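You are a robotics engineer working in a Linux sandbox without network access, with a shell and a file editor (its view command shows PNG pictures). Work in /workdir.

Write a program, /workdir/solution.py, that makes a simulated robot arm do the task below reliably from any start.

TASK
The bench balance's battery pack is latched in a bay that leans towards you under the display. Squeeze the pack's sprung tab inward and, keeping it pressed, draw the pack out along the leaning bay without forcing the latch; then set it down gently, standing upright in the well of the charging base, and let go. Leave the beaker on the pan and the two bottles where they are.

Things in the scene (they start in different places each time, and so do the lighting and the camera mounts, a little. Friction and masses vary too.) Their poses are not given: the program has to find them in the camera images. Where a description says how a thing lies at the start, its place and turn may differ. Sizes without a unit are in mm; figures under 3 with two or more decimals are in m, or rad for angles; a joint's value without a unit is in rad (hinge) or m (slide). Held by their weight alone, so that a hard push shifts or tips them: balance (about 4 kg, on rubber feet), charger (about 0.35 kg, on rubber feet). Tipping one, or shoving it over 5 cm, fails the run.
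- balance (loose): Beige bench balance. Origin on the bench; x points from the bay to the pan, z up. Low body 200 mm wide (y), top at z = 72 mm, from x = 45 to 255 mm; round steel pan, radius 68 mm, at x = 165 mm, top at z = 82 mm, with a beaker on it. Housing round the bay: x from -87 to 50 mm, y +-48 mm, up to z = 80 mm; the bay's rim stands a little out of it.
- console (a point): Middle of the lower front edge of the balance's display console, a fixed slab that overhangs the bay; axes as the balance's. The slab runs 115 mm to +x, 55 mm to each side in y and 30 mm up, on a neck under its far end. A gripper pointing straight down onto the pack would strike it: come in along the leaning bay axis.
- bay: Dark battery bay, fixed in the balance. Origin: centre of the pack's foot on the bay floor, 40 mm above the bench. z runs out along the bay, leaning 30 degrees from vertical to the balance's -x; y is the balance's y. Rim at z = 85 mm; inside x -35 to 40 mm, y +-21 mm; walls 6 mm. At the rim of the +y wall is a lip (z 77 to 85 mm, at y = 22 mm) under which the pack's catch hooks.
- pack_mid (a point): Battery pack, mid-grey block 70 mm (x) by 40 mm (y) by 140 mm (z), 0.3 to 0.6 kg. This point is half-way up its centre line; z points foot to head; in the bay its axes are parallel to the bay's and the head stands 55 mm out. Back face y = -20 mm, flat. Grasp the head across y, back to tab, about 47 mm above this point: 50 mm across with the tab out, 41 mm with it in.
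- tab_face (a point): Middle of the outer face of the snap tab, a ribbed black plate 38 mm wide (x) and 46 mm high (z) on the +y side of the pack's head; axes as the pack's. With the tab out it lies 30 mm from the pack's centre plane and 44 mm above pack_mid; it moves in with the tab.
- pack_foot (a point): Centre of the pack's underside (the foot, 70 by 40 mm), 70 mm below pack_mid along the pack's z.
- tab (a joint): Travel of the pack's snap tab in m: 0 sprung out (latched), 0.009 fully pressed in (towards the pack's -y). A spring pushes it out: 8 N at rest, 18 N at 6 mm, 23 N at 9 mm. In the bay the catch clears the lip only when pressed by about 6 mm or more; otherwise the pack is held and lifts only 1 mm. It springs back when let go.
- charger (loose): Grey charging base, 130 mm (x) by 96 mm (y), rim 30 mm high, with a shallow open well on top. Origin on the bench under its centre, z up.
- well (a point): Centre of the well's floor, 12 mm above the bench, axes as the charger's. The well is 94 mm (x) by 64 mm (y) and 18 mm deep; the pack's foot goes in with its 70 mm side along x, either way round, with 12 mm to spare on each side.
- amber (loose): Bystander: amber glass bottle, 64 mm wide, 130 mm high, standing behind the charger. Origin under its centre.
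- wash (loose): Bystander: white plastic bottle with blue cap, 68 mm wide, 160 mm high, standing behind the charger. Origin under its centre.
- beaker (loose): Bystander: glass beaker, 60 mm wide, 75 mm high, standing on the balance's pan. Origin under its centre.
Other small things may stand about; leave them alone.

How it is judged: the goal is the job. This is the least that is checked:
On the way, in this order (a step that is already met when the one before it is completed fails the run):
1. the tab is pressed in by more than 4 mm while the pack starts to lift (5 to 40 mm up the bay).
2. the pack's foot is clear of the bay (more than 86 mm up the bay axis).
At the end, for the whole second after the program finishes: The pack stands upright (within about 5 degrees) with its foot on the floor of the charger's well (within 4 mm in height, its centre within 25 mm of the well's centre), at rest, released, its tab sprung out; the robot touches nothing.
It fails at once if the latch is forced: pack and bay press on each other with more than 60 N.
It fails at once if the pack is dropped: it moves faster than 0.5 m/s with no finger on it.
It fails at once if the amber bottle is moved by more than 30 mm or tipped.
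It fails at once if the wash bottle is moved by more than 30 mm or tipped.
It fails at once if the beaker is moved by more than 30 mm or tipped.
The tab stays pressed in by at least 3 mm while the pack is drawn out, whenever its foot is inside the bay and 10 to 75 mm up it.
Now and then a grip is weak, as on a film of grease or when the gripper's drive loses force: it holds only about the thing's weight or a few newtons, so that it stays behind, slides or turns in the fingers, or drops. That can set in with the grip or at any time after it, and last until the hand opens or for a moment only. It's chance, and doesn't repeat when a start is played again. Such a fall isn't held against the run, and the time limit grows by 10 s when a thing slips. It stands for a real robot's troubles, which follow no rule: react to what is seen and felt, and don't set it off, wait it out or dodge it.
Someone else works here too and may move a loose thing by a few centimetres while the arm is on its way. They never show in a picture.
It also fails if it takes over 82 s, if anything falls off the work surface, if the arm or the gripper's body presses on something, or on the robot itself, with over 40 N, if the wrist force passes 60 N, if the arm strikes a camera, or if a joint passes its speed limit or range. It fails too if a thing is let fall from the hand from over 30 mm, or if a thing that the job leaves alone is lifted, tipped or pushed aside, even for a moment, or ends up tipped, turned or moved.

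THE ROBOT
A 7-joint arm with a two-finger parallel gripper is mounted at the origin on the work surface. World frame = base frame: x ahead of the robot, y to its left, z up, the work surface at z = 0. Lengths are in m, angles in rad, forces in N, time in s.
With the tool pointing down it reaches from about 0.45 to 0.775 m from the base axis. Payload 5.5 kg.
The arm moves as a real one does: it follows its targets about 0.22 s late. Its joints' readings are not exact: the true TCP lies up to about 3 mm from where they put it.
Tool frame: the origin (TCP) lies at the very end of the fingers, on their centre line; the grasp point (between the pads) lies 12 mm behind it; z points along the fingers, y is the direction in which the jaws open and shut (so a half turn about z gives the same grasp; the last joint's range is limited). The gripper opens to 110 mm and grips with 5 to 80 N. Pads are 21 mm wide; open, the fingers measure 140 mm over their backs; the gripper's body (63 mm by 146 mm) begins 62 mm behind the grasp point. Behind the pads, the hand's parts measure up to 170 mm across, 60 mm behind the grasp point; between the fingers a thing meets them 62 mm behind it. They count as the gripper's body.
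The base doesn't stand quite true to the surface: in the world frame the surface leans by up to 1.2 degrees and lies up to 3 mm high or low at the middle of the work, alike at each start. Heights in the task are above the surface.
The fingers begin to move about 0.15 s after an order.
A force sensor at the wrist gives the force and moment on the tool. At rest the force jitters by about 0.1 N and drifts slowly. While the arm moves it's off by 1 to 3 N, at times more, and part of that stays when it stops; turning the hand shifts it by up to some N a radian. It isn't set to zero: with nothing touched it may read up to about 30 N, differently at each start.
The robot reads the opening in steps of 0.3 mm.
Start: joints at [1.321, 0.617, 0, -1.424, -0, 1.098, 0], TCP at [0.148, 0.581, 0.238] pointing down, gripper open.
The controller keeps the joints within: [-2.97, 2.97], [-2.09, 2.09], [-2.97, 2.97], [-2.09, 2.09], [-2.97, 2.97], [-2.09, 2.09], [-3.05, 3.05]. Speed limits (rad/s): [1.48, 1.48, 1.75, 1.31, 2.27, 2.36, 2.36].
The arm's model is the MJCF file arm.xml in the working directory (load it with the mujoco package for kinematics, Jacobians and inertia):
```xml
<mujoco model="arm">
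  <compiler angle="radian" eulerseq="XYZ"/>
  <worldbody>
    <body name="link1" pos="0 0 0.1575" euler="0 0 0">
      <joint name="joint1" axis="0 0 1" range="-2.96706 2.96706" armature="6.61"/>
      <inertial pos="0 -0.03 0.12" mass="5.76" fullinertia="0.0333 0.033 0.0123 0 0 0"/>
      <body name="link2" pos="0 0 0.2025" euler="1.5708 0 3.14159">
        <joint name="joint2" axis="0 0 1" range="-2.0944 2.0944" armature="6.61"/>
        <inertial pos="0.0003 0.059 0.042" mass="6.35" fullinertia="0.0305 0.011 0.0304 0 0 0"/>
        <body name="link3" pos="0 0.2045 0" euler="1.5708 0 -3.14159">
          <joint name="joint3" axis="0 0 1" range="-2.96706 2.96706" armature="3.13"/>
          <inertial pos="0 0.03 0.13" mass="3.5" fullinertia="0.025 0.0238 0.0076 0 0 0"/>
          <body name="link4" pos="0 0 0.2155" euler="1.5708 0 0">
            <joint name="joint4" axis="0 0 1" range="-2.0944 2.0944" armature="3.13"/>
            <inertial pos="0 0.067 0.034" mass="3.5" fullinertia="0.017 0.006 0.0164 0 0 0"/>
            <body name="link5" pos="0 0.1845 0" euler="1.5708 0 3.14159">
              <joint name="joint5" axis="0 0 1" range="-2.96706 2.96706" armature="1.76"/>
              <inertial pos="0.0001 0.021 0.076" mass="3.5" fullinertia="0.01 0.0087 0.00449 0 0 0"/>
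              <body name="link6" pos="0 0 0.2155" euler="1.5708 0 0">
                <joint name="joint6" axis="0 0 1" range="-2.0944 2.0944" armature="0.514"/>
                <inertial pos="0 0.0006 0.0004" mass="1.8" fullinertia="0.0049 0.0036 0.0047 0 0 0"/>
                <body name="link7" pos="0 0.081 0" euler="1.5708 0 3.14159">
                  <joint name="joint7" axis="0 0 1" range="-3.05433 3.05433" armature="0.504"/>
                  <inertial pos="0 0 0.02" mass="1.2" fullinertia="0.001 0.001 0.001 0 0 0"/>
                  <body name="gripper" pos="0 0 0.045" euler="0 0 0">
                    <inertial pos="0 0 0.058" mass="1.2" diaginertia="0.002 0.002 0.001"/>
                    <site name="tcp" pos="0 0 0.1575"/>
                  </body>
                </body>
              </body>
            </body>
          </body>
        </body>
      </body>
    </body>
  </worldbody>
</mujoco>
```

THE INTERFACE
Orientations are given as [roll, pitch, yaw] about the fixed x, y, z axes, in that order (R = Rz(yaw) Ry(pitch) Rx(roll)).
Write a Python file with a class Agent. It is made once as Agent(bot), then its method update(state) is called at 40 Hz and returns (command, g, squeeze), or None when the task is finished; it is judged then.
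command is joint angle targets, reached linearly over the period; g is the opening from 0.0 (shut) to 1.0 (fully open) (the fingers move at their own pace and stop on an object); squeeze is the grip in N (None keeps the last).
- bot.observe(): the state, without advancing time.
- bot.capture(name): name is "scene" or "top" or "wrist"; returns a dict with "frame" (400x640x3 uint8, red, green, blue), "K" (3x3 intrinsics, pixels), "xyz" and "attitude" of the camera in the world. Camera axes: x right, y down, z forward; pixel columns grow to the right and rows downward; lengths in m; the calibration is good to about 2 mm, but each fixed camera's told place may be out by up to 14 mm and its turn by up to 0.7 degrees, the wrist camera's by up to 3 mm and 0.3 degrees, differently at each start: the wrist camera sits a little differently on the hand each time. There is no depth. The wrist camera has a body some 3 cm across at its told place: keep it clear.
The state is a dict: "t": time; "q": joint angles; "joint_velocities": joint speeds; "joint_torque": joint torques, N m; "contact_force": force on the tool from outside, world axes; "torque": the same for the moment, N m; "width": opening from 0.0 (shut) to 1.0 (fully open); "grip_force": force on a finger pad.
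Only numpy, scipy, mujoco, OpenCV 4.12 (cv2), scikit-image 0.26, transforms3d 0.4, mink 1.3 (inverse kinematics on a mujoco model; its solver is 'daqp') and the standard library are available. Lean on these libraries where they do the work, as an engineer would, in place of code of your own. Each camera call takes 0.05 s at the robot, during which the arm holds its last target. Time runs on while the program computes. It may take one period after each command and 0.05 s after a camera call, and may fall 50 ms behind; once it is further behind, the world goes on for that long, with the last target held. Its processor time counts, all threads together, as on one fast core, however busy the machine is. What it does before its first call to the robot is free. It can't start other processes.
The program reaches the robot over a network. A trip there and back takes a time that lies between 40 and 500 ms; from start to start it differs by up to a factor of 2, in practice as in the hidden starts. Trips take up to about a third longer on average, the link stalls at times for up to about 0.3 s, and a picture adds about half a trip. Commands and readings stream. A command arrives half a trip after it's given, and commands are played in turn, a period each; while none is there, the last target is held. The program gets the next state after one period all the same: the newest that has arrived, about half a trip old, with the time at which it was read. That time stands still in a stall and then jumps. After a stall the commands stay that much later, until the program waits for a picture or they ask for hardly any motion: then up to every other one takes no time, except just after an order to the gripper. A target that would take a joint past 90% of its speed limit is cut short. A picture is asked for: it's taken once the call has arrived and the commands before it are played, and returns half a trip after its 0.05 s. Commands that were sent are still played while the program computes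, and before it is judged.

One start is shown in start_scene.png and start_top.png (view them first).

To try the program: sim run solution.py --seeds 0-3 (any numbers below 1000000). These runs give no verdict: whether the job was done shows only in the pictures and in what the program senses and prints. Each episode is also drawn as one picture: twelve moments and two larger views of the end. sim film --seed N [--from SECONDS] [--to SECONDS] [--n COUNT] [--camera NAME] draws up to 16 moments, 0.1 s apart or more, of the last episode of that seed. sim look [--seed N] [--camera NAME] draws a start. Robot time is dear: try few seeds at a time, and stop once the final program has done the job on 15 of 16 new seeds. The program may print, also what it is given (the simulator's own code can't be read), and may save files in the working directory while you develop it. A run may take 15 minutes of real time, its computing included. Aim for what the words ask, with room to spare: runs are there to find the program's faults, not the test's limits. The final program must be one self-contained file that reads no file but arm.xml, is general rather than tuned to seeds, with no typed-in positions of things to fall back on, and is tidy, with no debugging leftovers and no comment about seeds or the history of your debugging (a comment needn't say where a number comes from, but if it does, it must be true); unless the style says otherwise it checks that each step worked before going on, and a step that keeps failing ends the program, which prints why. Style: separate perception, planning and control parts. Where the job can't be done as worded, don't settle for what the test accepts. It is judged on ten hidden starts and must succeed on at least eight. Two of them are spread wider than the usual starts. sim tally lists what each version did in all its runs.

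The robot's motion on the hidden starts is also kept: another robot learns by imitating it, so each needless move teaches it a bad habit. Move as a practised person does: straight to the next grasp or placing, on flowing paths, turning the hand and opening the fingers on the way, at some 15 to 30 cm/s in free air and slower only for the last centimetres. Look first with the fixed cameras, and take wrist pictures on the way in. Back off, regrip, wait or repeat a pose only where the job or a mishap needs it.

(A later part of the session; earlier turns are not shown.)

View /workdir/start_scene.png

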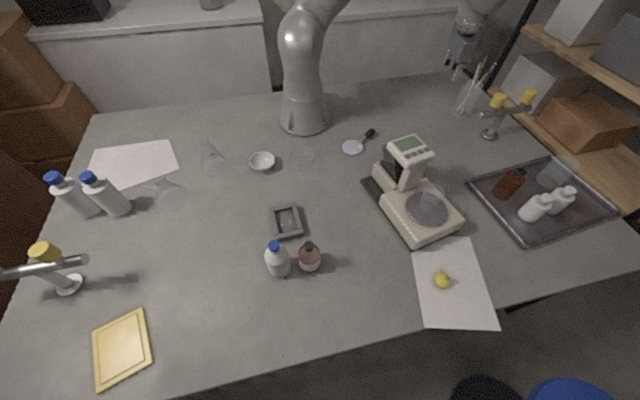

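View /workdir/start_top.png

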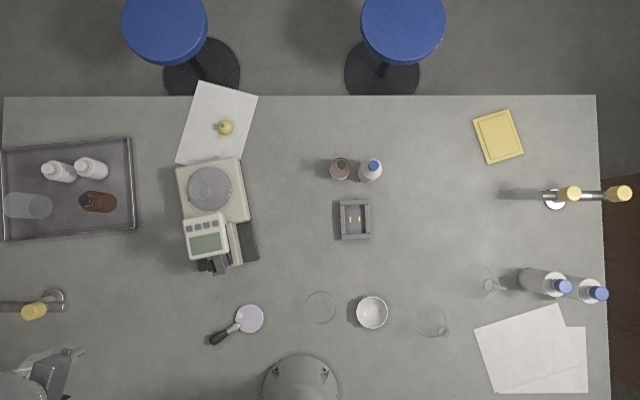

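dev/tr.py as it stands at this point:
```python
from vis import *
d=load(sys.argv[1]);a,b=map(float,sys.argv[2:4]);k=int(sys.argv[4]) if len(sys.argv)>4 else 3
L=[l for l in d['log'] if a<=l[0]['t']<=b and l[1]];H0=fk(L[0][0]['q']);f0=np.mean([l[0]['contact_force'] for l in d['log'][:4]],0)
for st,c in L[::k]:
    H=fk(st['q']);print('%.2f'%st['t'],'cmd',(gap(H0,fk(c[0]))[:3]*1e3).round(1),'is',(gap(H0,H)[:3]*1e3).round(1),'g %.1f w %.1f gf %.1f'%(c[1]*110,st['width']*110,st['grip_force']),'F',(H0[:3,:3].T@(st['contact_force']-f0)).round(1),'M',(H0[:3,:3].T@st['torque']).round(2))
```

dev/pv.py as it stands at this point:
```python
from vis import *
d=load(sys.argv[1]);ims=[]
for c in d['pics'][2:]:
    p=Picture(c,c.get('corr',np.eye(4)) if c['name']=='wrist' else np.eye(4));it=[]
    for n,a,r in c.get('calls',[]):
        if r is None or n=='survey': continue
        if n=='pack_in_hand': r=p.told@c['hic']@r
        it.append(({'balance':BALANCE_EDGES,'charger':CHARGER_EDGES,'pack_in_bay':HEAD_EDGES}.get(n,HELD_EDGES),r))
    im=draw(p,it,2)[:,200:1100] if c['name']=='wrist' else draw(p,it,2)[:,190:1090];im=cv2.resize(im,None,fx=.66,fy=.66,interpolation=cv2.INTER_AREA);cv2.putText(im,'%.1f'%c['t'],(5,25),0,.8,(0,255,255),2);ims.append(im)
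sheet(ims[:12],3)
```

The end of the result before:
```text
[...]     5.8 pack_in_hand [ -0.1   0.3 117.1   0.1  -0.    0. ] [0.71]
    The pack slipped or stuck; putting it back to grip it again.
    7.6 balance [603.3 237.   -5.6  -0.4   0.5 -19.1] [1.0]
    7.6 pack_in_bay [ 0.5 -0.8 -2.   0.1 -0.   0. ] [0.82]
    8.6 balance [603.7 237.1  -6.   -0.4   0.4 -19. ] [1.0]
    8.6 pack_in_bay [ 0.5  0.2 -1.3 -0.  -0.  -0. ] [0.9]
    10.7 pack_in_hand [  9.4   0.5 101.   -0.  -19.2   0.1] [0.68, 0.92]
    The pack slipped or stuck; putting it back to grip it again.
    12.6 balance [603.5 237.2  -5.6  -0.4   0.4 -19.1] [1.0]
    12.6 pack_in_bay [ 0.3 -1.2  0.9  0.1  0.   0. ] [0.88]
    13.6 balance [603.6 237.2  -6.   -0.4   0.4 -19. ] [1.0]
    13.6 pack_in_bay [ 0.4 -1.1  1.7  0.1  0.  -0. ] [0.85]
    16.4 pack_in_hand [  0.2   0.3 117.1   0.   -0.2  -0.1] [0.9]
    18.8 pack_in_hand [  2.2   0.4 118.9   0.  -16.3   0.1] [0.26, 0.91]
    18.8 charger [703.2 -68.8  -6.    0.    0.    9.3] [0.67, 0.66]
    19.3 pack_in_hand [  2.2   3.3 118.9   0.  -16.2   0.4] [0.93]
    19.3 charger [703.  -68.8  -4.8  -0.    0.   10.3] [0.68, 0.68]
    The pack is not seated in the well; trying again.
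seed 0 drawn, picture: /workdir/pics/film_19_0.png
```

```bash
cd /workdir; python dev/tr.py 3 5.8 9.3 3; echo; python dev/tr.py 0 4.4 6.6 3; echo;  python dev/tr.py 0 9.3 11.2 3; echo; python dev/tr.py 0 14 19.5 5;python dev/pv.py 0; cp pics/z.png pics/z2.png; python dev/pv.py 3
```

View /workdir/pics/z.png

View /workdir/pics/z2.png

```text
5.81 cmd [ -0.5   0.2 -31.3] is [0. 0. 0.] g 67.6 w 78.0 gf 0.0 F [ 0.2 -0.3 -0. ] M [0.01 0.11 0.  ]
5.88 cmd [ -0.5   0.2 -40. ] is [ 0.  -0.  -1.8] g 65.0 w 77.5 gf 0.0 F [-0.4  0.3  0.3] M [ 0.01  0.11 -0.01]
5.96 cmd [ -0.4   0.2 -46.9] is [-0.   0.  -5.9] g 62.3 w 75.5 gf 0.0 F [ 0.3 -0.4  0.5] M [ 0.01  0.12 -0.  ]
6.02 cmd [ -0.4   0.2 -50.6] is [ -0.1   0.  -10.5] g 59.7 w 73.5 gf 0.0 F [-0.3 -0.2  0.1] M [ 0.01  0.11 -0.01]
6.11 cmd [ -0.4   0.  -51.3] is [ -0.1   0.1 -19.4] g 51.4 w 70.4 gf 0.0 F [ 0.1 -0.3  0.4] M [ 0.01  0.12 -0.01]
6.19 cmd [ -0.4  -0.6 -51.3] is [ -0.2   0.1 -28.4] g 49.7 w 67.6 gf 0.0 F [ 0.  -0.6 -0.2] M [0.01 0.11 0.  ]
6.25 cmd [ -0.4  -1.3 -51.3] is [ -0.2   0.1 -34.5] g 48.0 w 65.6 gf 0.0 F [-0.2  0.1 -0.6] M [ 0.01  0.11 -0.  ]
6.32 cmd [ -0.4  -2.  -51.3] is [ -0.3   0.2 -40.7] g 46.3 w 63.4 gf 0.0 F [-0.4  0.1 -1.6] M [ 0.01  0.11 -0.  ]
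6.41 cmd [ -0.4  -2.6 -51.3] is [ -0.4   0.2 -46.4] g 44.6 w 60.0 gf 0.0 F [ 0.3  0.2 -1.3] M [0.01 0.12 0.  ]
6.47 cmd [ -0.4  -3.3 -51.3] is [ -0.4  -0.  -48.7] g 42.9 w 54.7 gf 0.0 F [-0.2 -0.3 -0.7] M [ 0.01  0.13 -0.  ]
6.54 cmd [ -0.4  -3.9 -51.3] is [ -0.4  -0.4 -49.9] g 41.1 w 51.0 gf 0.7 F [-0.1  0.1  0.5] M [ 0.19  0.14 -0.  ]
6.62 cmd [ -0.4  -4.3 -51.3] is [ -0.5  -0.8 -50.6] g 30.0 w 48.7 gf 8.3 F [-2.7  2.7 13.1] M [0.48 0.57 0.07]
6.71 cmd [ -0.4  -4.3 -51.3] is [ -0.5  -1.7 -50.9] g 30.0 w 46.8 gf 11.6 F [-5.8  2.2 21.5] M [0.39 1.11 0.06]
6.78 cmd [ -0.4  -4.3 -51.3] is [ -0.5  -2.3 -50.9] g 30.0 w 45.4 gf 14.7 F [-7.9  0.7 28. ] M [0.06 1.54 0.06]
6.86 cmd [ -0.4  -4.3 -51.3] is [ -0.5  -3.1 -50.9] g 30.0 w 43.4 gf 17.8 F [-9.7  0.2 30.5] M [-0.02  1.78  0.09]
6.91 cmd [ -0.4  -4.3 -51.3] is [ -0.5  -3.6 -50.9] g 30.0 w 42.3 gf 20.1 F [-10.   -1.3  31.3] M [-0.26  1.89  0.09]
6.97 cmd [ -0.4  -4.3 -51.3] is [ -0.5  -4.1 -50.9] g 30.0 w 40.6 gf 26.6 F [-14.1  -6.2  35.7] M [-1.75  2.63 -0.07]
7.09 cmd [ -1.1  -4.3 -49.9] is [ -0.5  -4.5 -50.9] g 30.0 w 39.7 gf 45.1 F [-11.8  -3.2  35.1] M [-0.51  2.23  0.13]
7.16 cmd [ -2.3  -4.3 -47.3] is [ -0.5  -4.6 -50.9] g 30.0 w 39.7 gf 45.1 F [-11.9  -2.8  35.3] M [-0.41  2.23  0.15]
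7.24 cmd [ -3.8  -4.3 -44. ] is [ -0.5  -4.6 -50.9] g 30.0 w 39.7 gf 45.1 F [-11.7  -2.6  35.3] M [-0.38  2.21  0.17]
7.31 cmd [ -5.7  -4.3 -39.7] is [ -0.5  -4.6 -50.9] g 30.0 w 39.7 gf 45.1 F [-10.9  -2.7  32.4] M [-0.34  2.02  0.17]
7.32 cmd [ -8.6  -4.3 -33.1] is [ -0.6  -4.6 -50.9] g 30.0 w 39.7 gf 45.1 F [-10.4  -2.6  30.9] M [-0.33  1.93  0.16]
7.46 cmd [ -0.7  -4.4 -50.4] is [ -1.   -4.3 -49.7] g 30.0 w 39.7 gf 45.0 F [ 3.  -0.2 -5.6] M [ 0.02 -0.48  0.02]
7.86 cmd [ -3.5  -4.4 -43.5] is [ -3.   -4.4 -44.6] g 30.0 w 39.7 gf 45.0 F [ 1.7 -0.8 -4.5] M [ 0.01 -0.37 -0.  ]
7.96 cmd [ -3.5  -4.4 -43.5] is [ -1.7  -4.4 -48. ] g 78.0 w 39.7 gf 45.0 F [ 1.8 -0.3 -4.4] M [ 0.01 -0.33  0.01]
8.01 cmd [ -3.5  -4.4 -43.5] is [ -1.3  -4.3 -48.9] g 78.0 w 41.7 gf 20.0 F [ 2.2  0.5 -4.1] M [ 0.21 -0.35  0.04]
8.08 cmd [ -3.5  -4.4 -43.5] is [ -1.1  -4.4 -49.5] g 78.0 w 42.0 gf 20.0 F [ 2.9 -0.2 -6.2] M [ 0.13 -0.4   0.03]
8.18 cmd [ -3.5  -4.4 -43.5] is [ -1.9  -4.3 -47.6] g 78.0 w 42.0 gf 20.0 F [ 1.4 -0.4 -5.7] M [ 0.14 -0.18  0.02]
8.25 cmd [ -3.5  -4.4 -43.5] is [ -2.7  -4.3 -45.7] g 78.0 w 51.0 gf 0.0 F [-0.6  0.6 -0.4] M [0.06 0.13 0.  ]
8.32 cmd [ -3.5  -4.4 -43.1] is [ -3.   -4.4 -44.7] g 78.0 w 69.9 gf 0.0 F [-0.2 -0.6 -0.1] M [0.   0.12 0.01]
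8.38 cmd [ -3.5  -4.3 -40.5] is [ -3.2  -4.4 -44.1] g 78.0 w 76.1 gf 0.0 F [-0.1 -0.6 -0.1] M [0.   0.11 0.  ]
8.46 cmd [ -3.3  -4.1 -34.5] is [ -3.4  -4.4 -43.8] g 78.0 w 77.5 gf 0.0 F [-0.2 -0.4 -0.5] M [-0.    0.11 -0.01]
8.54 cmd [ -3.2  -3.8 -25.2] is [ -3.4  -4.4 -43.6] g 78.0 w 78.0 gf 0.0 F [-0.2 -0.4 -0.7] M [ 0.01  0.11 -0.01]
8.62 cmd [ -2.9  -3.3 -12.6] is [ -3.5  -4.4 -43.4] g 78.0 w 78.0 gf 0.0 F [-0.1 -0.2 -1. ] M [ 0.01  0.11 -0.  ]
8.71 cmd [-2.6 -2.7  2.1] is [ -3.5  -4.4 -42.4] g 78.0 w 78.0 gf 0.0 F [-0.1 -0.1 -1.5] M [ 0.01  0.12 -0.01]
8.75 cmd [-2.3 -2.2 16.9] is [ -3.5  -4.3 -41.1] g 78.0 w 78.0 gf 0.0 F [-0.4  0.1 -1.7] M [ 0.01  0.12 -0.01]
8.83 cmd [-2.1 -1.6 31.7] is [ -3.4  -4.1 -36.3] g 78.0 w 78.0 gf 0.0 F [-0.5  0.1 -1.6] M [ 0.    0.11 -0.  ]
8.93 cmd [-1.8 -1.1 46.4] is [ -3.1  -3.7 -25.9] g 78.0 w 78.0 gf 0.0 F [ 0.4 -0.7 -1.9] M [ 0.01  0.11 -0.  ]
9.01 cmd [-1.5 -0.6 59. ] is [ -2.7  -3.3 -14.8] g 78.0 w 78.0 gf 0.0 F [ 0.6 -0.8 -1.5] M [ 0.    0.11 -0.01]
9.07 cmd [-1.4 -0.2 68.3] is [-2.3 -2.8 -3.5] g 78.0 w 78.0 gf 0.0 F [ 0.3  0.4 -1. ] M [ 0.02  0.11 -0.  ]
9.16 cmd [-1.2 -0.  74.3] is [-1.9 -2.2 11.9] g 78.0 w 78.0 gf 0.0 F [ 0.1 -0.4 -0.6] M [-0.    0.11 -0.  ]
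9.23 cmd [-1.2  0.1 76.9] is [-1.5 -1.6 26.1] g 78.0 w 78.0 gf 0.0 F [ 0.1  0.1 -0.5] M [ 0.01  0.11 -0.  ]

4.41 cmd [ -0.5  -0.1 -37.6] is [-0. -0. -0.] g 60.6 w 73.0 gf 0.0 F [-0.2 -0.   0.6] M [ 0.24  0.82 -0.04]
4.48 cmd [ -0.5  -0.1 -39.2] is [-0.1  0.  -7.2] g 58.0 w 70.4 gf 0.0 F [0.2 0.  0.3] M [ 0.24  0.81 -0.04]
4.56 cmd [ -0.5  -0.7 -39.2] is [ -0.2   0.  -15.2] g 50.3 w 67.9 gf 0.0 F [ 0.3  0.4 -0.7] M [ 0.24  0.81 -0.04]
4.62 cmd [ -0.5  -1.4 -39.2] is [ -0.3   0.  -22.3] g 48.6 w 65.6 gf 0.0 F [ 0.9 -0.6 -0.7] M [ 0.24  0.82 -0.04]
4.70 cmd [ -0.5  -2.1 -39.2] is [ -0.3  -0.  -29. ] g 46.9 w 63.1 gf 0.0 F [ 0.7 -0.8 -0.6] M [ 0.24  0.8  -0.04]
4.78 cmd [ -0.5  -2.7 -39.2] is [ -0.4  -0.2 -34.2] g 45.1 w 60.0 gf 0.0 F [ 0.2 -0.7 -1.1] M [ 0.24  0.81 -0.03]
4.85 cmd [ -0.5  -3.4 -39.2] is [ -0.4  -0.4 -36.5] g 43.4 w 54.7 gf 0.0 F [ 0.5 -0.6 -0.9] M [ 0.24  0.81 -0.04]
4.92 cmd [ -0.5  -4.  -39.2] is [ -0.5  -0.8 -37.8] g 41.7 w 51.0 gf 0.9 F [0.3 0.1 0.8] M [ 0.49  0.83 -0.04]
5.00 cmd [ -0.5  -4.6 -39.2] is [ -0.5  -1.  -38.4] g 40.0 w 48.7 gf 8.9 F [-0.7  1.  12. ] M [ 0.33  1.01 -0.07]
5.08 cmd [ -0.5  -4.6 -39.2] is [ -0.5  -1.5 -38.6] g 30.0 w 47.0 gf 12.7 F [-1.1 -0.9 20.7] M [-0.22  1.12 -0.06]
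5.16 cmd [ -0.5  -4.6 -39.2] is [ -0.5  -2.3 -38.6] g 30.0 w 45.4 gf 16.9 F [-2.4 -4.7 29.6] M [-0.86  1.26 -0.07]
5.24 cmd [ -0.5  -4.6 -39.2] is [ -0.5  -3.1 -38.7] g 30.0 w 43.7 gf 20.5 F [-2.1 -6.  33.7] M [-1.12  1.34 -0.07]
5.31 cmd [ -0.5  -4.6 -39.2] is [ -0.5  -3.7 -38.7] g 30.0 w 42.0 gf 23.9 F [-2.4 -7.8 36.4] M [-1.53  1.35 -0.07]
5.38 cmd [ -0.5  -4.6 -38.8] is [ -0.5  -4.4 -38.6] g 30.0 w 39.7 gf 45.1 F [ -3.4 -10.5  43.9] M [-2.02  1.46 -0.06]
5.46 cmd [ -0.5  -4.6 -36.8] is [ -0.5  -4.5 -38.6] g 30.0 w 39.7 gf 45.1 F [-2.8 -9.5 42.2] M [-1.83  1.45 -0.06]
5.53 cmd [ -0.5  -4.6 -33.7] is [ -0.5  -4.5 -38.6] g 30.0 w 39.7 gf 45.1 F [-2.8 -8.9 41.4] M [-1.71  1.45 -0.07]
5.61 cmd [ -0.5  -4.6 -29.9] is [ -0.5  -4.5 -38.6] g 30.0 w 39.7 gf 45.1 F [-2.8 -8.6 41.2] M [-1.65  1.45 -0.06]
5.68 cmd [ -0.4  -4.6 -24.8] is [ -0.5  -4.5 -38.5] g 30.0 w 39.7 gf 45.0 F [-2.2 -6.2 28.4] M [-1.05  1.35 -0.06]
5.76 cmd [ -0.5  -4.5 -33. ] is [ -0.5  -4.6 -38. ] g 30.0 w 39.4 gf 45.0 F [ 0.1 -0.4 -4.2] M [ 0.25  0.9  -0.05]
6.11 cmd [ -0.5  -4.5 -38.3] is [ -0.5  -4.5 -32.5] g 78.0 w 39.4 gf 45.0 F [-0.6 -0.  -3.3] M [ 0.25  0.99 -0.06]
6.18 cmd [ -0.5  -4.5 -38.3] is [ -0.5  -4.6 -35.2] g 78.0 w 39.4 gf 45.0 F [ 0.8 -0.4 -3. ] M [ 0.25  0.76 -0.05]
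6.28 cmd [ -0.5  -4.5 -38.3] is [ -0.5  -4.6 -37. ] g 78.0 w 42.0 gf 20.0 F [ 0.7 -0.2 -2.9] M [ 0.29  0.73 -0.05]
6.34 cmd [ -0.5  -4.5 -38.3] is [ -0.5  -4.6 -37.6] g 78.0 w 42.3 gf 20.0 F [ 0.9 -0.2 -2.8] M [ 0.25  0.72 -0.04]
6.42 cmd [ -0.5  -4.5 -38.3] is [ -0.5  -3.7 -37.8] g 78.0 w 51.3 gf 4.7 F [-1.  10.5  1.1] M [ 2.23  1.02 -0.02]
6.49 cmd [ -0.5  -4.5 -37.8] is [ -0.5  -4.4 -38.1] g 78.0 w 71.3 gf 0.0 F [ 0.3 -0.7 -0.1] M [ 0.21  0.81 -0.04]
6.57 cmd [ -0.5  -4.5 -35.3] is [ -0.5  -4.5 -38.2] g 78.0 w 76.6 gf 0.0 F [ 0.4 -0.6 -0. ] M [ 0.23  0.81 -0.04]

9.31 cmd [ -0.1   0.6 -39.2] is [ 0.  0. -0.] g 61.6 w 74.4 gf 0.0 F [ 0.4 -0.8  0.5] M [ 0.23  0.81 -0.04]
9.40 cmd [ -0.1   0.6 -41.9] is [ 0.   0.3 -8.4] g 58.9 w 71.3 gf 0.0 F [ 0.2 -0.9  1.2] M [ 0.23  0.81 -0.04]
9.45 cmd [ -0.1   0.2 -42.1] is [  0.    0.4 -13.6] g 50.9 w 69.6 gf 0.0 F [ 0.8 -0.3 -0.3] M [ 0.23  0.79 -0.05]
9.56 cmd [ -0.1  -0.4 -42.1] is [ -0.    0.6 -24.2] g 49.1 w 66.2 gf 0.0 F [ 0.6 -0.4 -0.4] M [ 0.23  0.81 -0.04]
9.62 cmd [ -0.1  -1.1 -42.1] is [ -0.    0.6 -29.6] g 47.4 w 64.2 gf 0.0 F [ 1.4 -0.2 -0.9] M [ 0.24  0.8  -0.04]
9.70 cmd [ -0.1  -1.7 -42.1] is [ -0.    0.5 -35.5] g 45.7 w 61.4 gf 0.0 F [ 0.6 -0.5 -1.3] M [ 0.23  0.79 -0.04]
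9.78 cmd [ -0.1  -2.4 -42.1] is [ -0.1   0.5 -38.7] g 44.0 w 59.4 gf 0.0 F [ 0.5 -0.4 -0.7] M [ 0.23  0.8  -0.04]
9.83 cmd [ -0.1  -3.  -42.1] is [ -0.1   0.3 -40.2] g 42.3 w 54.1 gf 0.0 F [ 0.8 -0.2 -0.3] M [ 0.24  0.79 -0.04]
9.93 cmd [ -0.1  -3.7 -42.1] is [ -0.1  -0.1 -41.3] g 40.6 w 49.9 gf 0.7 F [0.8 1.1 1.6] M [ 0.55  0.8  -0.03]
10.01 cmd [ -0.1  -3.9 -42.1] is [ -0.1  -0.5 -41.6] g 30.0 w 47.9 gf 10.5 F [-0.9 -0.  13.5] M [ 0.14  1.04 -0.08]
10.07 cmd [ -0.1  -3.9 -42.1] is [ -0.1  -1.1 -41.7] g 30.0 w 46.5 gf 13.8 F [-1.5 -1.3 19.6] M [-0.34  1.14 -0.07]
10.12 cmd [ -0.1  -3.9 -42.1] is [ -0.1  -1.5 -41.7] g 30.0 w 45.4 gf 16.3 F [-1.6 -2.5 23.2] M [-0.65  1.2  -0.08]
10.22 cmd [ -0.1  -3.9 -42.1] is [ -0.1  -2.5 -41.7] g 30.0 w 43.1 gf 20.9 F [-2.4 -5.3 27.6] M [-1.08  1.31 -0.08]
10.30 cmd [ -0.1  -3.9 -42.1] is [ -0.1  -3.2 -41.7] g 30.0 w 41.4 gf 24.6 F [-2.2 -7.6 30.9] M [-1.53  1.36 -0.08]
10.38 cmd [ -0.1  -3.9 -40.6] is [ -0.1  -3.6 -41.7] g 30.0 w 39.7 gf 45.1 F [-2.8 -7.7 33.9] M [-1.48  1.46 -0.07]
10.45 cmd [ -0.1  -3.9 -37.8] is [ -0.1  -3.7 -41.7] g 30.0 w 39.7 gf 45.1 F [-2.8 -6.9 32.7] M [-1.27  1.44 -0.08]
10.53 cmd [ -0.1  -3.9 -34.3] is [ -0.1  -3.7 -41.7] g 30.0 w 39.7 gf 45.1 F [-2.7 -6.6 32.3] M [-1.17  1.44 -0.07]
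10.60 cmd [ -0.1  -4.  -29.8] is [ -0.1  -3.7 -41.7] g 30.0 w 39.7 gf 45.1 F [-2.5 -6.1 30.7] M [-1.07  1.42 -0.07]
10.67 cmd [ -0.1  -3.8 -30.9] is [ -0.1  -3.7 -41.5] g 30.0 w 39.7 gf 45.0 F [-1.3 -2.7 11.9] M [-0.22  1.23 -0.06]
10.73 cmd [ -0.1  -3.7 -41.7] is [ -0.2  -3.9 -40.9] g 30.0 w 39.4 gf 45.0 F [ 0.  -0.5 -4.1] M [ 0.24  0.93 -0.05]
11.12 cmd [ -0.2  -3.7 -35.3] is [ -0.2  -3.8 -37.3] g 78.0 w 39.4 gf 45.0 F [-0.1 -1.1 -3.4] M [ 0.24  0.84 -0.06]
11.18 cmd [ -0.2  -3.7 -35.3] is [ -0.2  -3.8 -39.2] g 78.0 w 42.8 gf 19.6 F [ 0.6 -0.5 -2.4] M [-0.17  0.73 -0.05]

14.03 cmd [ -0.   0. -22.] is [0. 0. 0.] g 70.7 w 78.0 gf 0.0 F [ 0.3 -0.1 -0.4] M [ 0.24  0.8  -0.04]
14.16 cmd [ -0.   0. -37.] is [ 0.   0.1 -2.8] g 66.2 w 77.8 gf 0.0 F [ 0.4 -0.   1. ] M [ 0.23  0.8  -0.04]
14.26 cmd [ -0.   -0.1 -48.8] is [ 0.1  0.2 -8.3] g 61.6 w 75.2 gf 0.0 F [ 0.4 -0.4  0.6] M [ 0.24  0.81 -0.04]
14.41 cmd [ -0.   -0.2 -51.8] is [  0.1   0.2 -22.6] g 51.4 w 69.9 gf 0.0 F [ 1.2 -0.5 -0.1] M [ 0.24  0.79 -0.04]
14.52 cmd [ -0.   -1.3 -51.8] is [  0.1   0.1 -34.4] g 48.6 w 65.9 gf 0.0 F [ 0.7  0.  -0.2] M [ 0.23  0.8  -0.04]
14.65 cmd [ -0.   -2.4 -51.8] is [  0.   -0.1 -45.4] g 45.7 w 61.1 gf 0.0 F [ 0.4 -0.4 -1.2] M [ 0.25  0.8  -0.04]
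14.78 cmd [  0.   -3.5 -51.8] is [ -0.   -0.5 -50. ] g 42.9 w 52.1 gf 0.0 F [ 0.7 -0.2 -0.3] M [ 0.24  0.8  -0.03]
14.91 cmd [  0.   -4.5 -51.8] is [ -0.   -1.4 -51.3] g 40.0 w 48.2 gf 0.0 F [ 0.5 -0.6 -0.3] M [ 0.23  0.8  -0.04]
15.02 cmd [  0.   -4.5 -51.8] is [ -0.   -2.3 -51.6] g 30.0 w 45.6 gf 0.0 F [ 0.4 -0.5 -0.2] M [ 0.24  0.79 -0.04]
15.13 cmd [  0.   -4.5 -51.8] is [ -0.   -3.2 -51.7] g 30.0 w 43.1 gf 18.1 F [ 0.2  0.2 -2. ] M [ 0.36  0.79 -0.04]
15.27 cmd [  0.   -4.5 -50.3] is [ -0.   -4.2 -51.8] g 30.0 w 39.4 gf 45.0 F [ 0.7 -0.1 -3. ] M [ 0.31  0.85 -0.04]
15.41 cmd [ -0.   -4.6 -45. ] is [ -0.   -4.4 -51.8] g 30.0 w 39.4 gf 45.0 F [ 0.5 -0.3 -2.9] M [ 0.32  0.82 -0.04]
15.53 cmd [ -0.   -4.6 -36.7] is [ -0.1  -4.5 -51.6] g 30.0 w 39.4 gf 45.0 F [ 0.1 -0.6 -3.9] M [ 0.25  0.86 -0.04]
15.66 cmd [ -0.   -4.6 -22.4] is [ -0.1  -4.7 -49.3] g 30.0 w 39.4 gf 45.0 F [ 0.4 -0.2 -4.7] M [ 0.24  0.92 -0.04]
15.78 cmd [-0.  -4.6 -7.4] is [ -0.1  -4.7 -44.2] g 30.0 w 39.4 gf 45.0 F [-0.6  0.2 -4.4] M [ 0.28  1.02 -0.04]
15.91 cmd [-0.  -4.5  7.6] is [ -0.2  -4.7 -35. ] g 30.0 w 39.4 gf 45.0 F [-1.4  0.2 -4. ] M [ 0.24  1.23 -0.04]
16.02 cmd [-0.  -4.5 22.5] is [ -0.2  -4.6 -24.5] g 30.0 w 39.4 gf 45.0 F [-1.3 -0.8 -3.6] M [ 0.23  1.21 -0.04]
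16.15 cmd [-0.  -4.5 37.3] is [-0.2 -4.5 -9.6] g 30.0 w 39.4 gf 45.0 F [-1.1 -0.2 -4.1] M [ 0.24  1.22 -0.04]
16.28 cmd [-0.  -4.5 45.7] is [-0.1 -4.4  6.1] g 30.0 w 39.4 gf 45.0 F [-1.3 -0.6 -3.5] M [ 0.24  1.22 -0.04]
16.71 cmd [ 0.2 -6.8 46.6] is [-0.1 -4.5 43.8] g 30.0 w 39.4 gf 45.0 F [-1.6 -0.  -2.5] M [ 0.25  1.23 -0.04]
16.80 cmd [  1.8 -16.2  47.2] is [-0.2 -4.5 45.3] g 30.0 w 39.4 gf 45.0 F [-1.2 -0.3 -3.2] M [ 0.24  1.22 -0.04]
16.96 cmd [  6.5 -35.1  47.2] is [-0.1 -5.3 46.2] g 30.0 w 39.4 gf 45.0 F [-1.3 -0.4 -3.4] M [ 0.25  1.22 -0.03]
17.06 cmd [ 17.  -60.7  43.8] is [ 0.3 -8.2 46.6] g 30.0 w 39.4 gf 45.0 F [-1.   0.9 -3. ] M [ 0.36  1.23 -0.04]
17.20 cmd [ 30.1 -81.6  37.4] is [  2.7 -20.   47. ] g 30.0 w 39.4 gf 45.0 F [-1.9  0.8 -3.4] M [ 0.36  1.28 -0.04]
17.33 cmd [ 42.9 -97.4  30. ] is [  8.3 -38.7  46. ] g 30.0 w 39.4 gf 45.0 F [-15.9   4.1  -1.3] M [ 1.16  4.55 -0.02]
17.46 cmd [  56.1 -111.2   21.6] is [ 16.4 -58.5  42.7] g 30.0 w 39.4 gf 45.0 F [-16.6   2.6   0.4] M [1.01 4.67 0.17]
17.58 cmd [  70.4 -124.7   11.9] is [ 27.4 -77.3  37.3] g 30.0 w 39.4 gf 45.0 F [-18.7   2.5   4.6] M [1.05 5.06 0.42]
17.71 cmd [  86.6 -139.1    0.3] is [ 40.5 -93.9  30.3] g 30.0 w 39.4 gf 45.0 F [-2.1 -1.  -2.5] M [ 0.14  0.94 -0.01]
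17.83 cmd [ 106.5 -156.1  -14.8] is [  53.7 -108.4   22.1] g 30.0 w 39.4 gf 45.0 F [-1.3  0.  -2.9] M [ 0.16  0.89 -0.01]
17.96 cmd [ 128.7 -175.5  -32.8] is [  68.1 -122.4   12.5] g 30.0 w 39.4 gf 45.0 F [-2.2  0.7 -1.3] M [ 0.14  0.81 -0.  ]
18.08 cmd [ 149.2 -194.5  -50.6] is [  84.5 -136.9    0.9] g 30.0 w 39.4 gf 45.0 F [-1.9  0.7 -2.6] M [ 0.16  0.74 -0.02]
18.22 cmd [ 167.8 -213.3  -68. ] is [ 105.4 -154.7  -14.8] g 30.0 w 39.4 gf 45.0 F [-1.9 -1.6 -2.8] M [ 0.14  0.58 -0.01]
18.31 cmd [ 184.9 -232.8  -85.9] is [ 121.  -168.1  -27.2] g 30.0 w 39.4 gf 45.0 F [-1.1 -0.5 -3. ] M [ 0.13  0.45 -0.02]
18.38 cmd [ 199.1 -252.2 -103.5] is [ 132.2 -178.   -36.4] g 30.0 w 39.4 gf 45.0 F [ 0.2  0.7 -2.4] M [ 0.14  0.36 -0.03]
18.57 cmd [ 207.5 -267.2 -117.2] is [ 163.4 -207.9  -64.2] g 30.0 w 39.4 gf 45.0 F [-0.  -0.7 -3.6] M [ 0.11  0.03 -0.03]
18.71 cmd [ 210.7 -276.1 -125.4] is [ 178.5 -224.8  -79.4] g 30.0 w 39.4 gf 45.0 F [-1.4  0.8 -2.6] M [ 0.22  0.13 -0.09]
19.14 cmd [ 213.9 -275.1 -128.7] is [ 208.9 -272.7 -122.5] g 30.0 w 39.4 gf 45.0 F [-1.1 -1.5 -4.2] M [ 0.16 -0.13 -0.05]
19.25 cmd [ 213.6 -273.8 -128.3] is [ 210.1 -275.7 -125.1] g 30.0 w 45.4 gf 13.4 F [-3.   1.9 -2.5] M [ 0.68  0.28 -0.4 ]
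```

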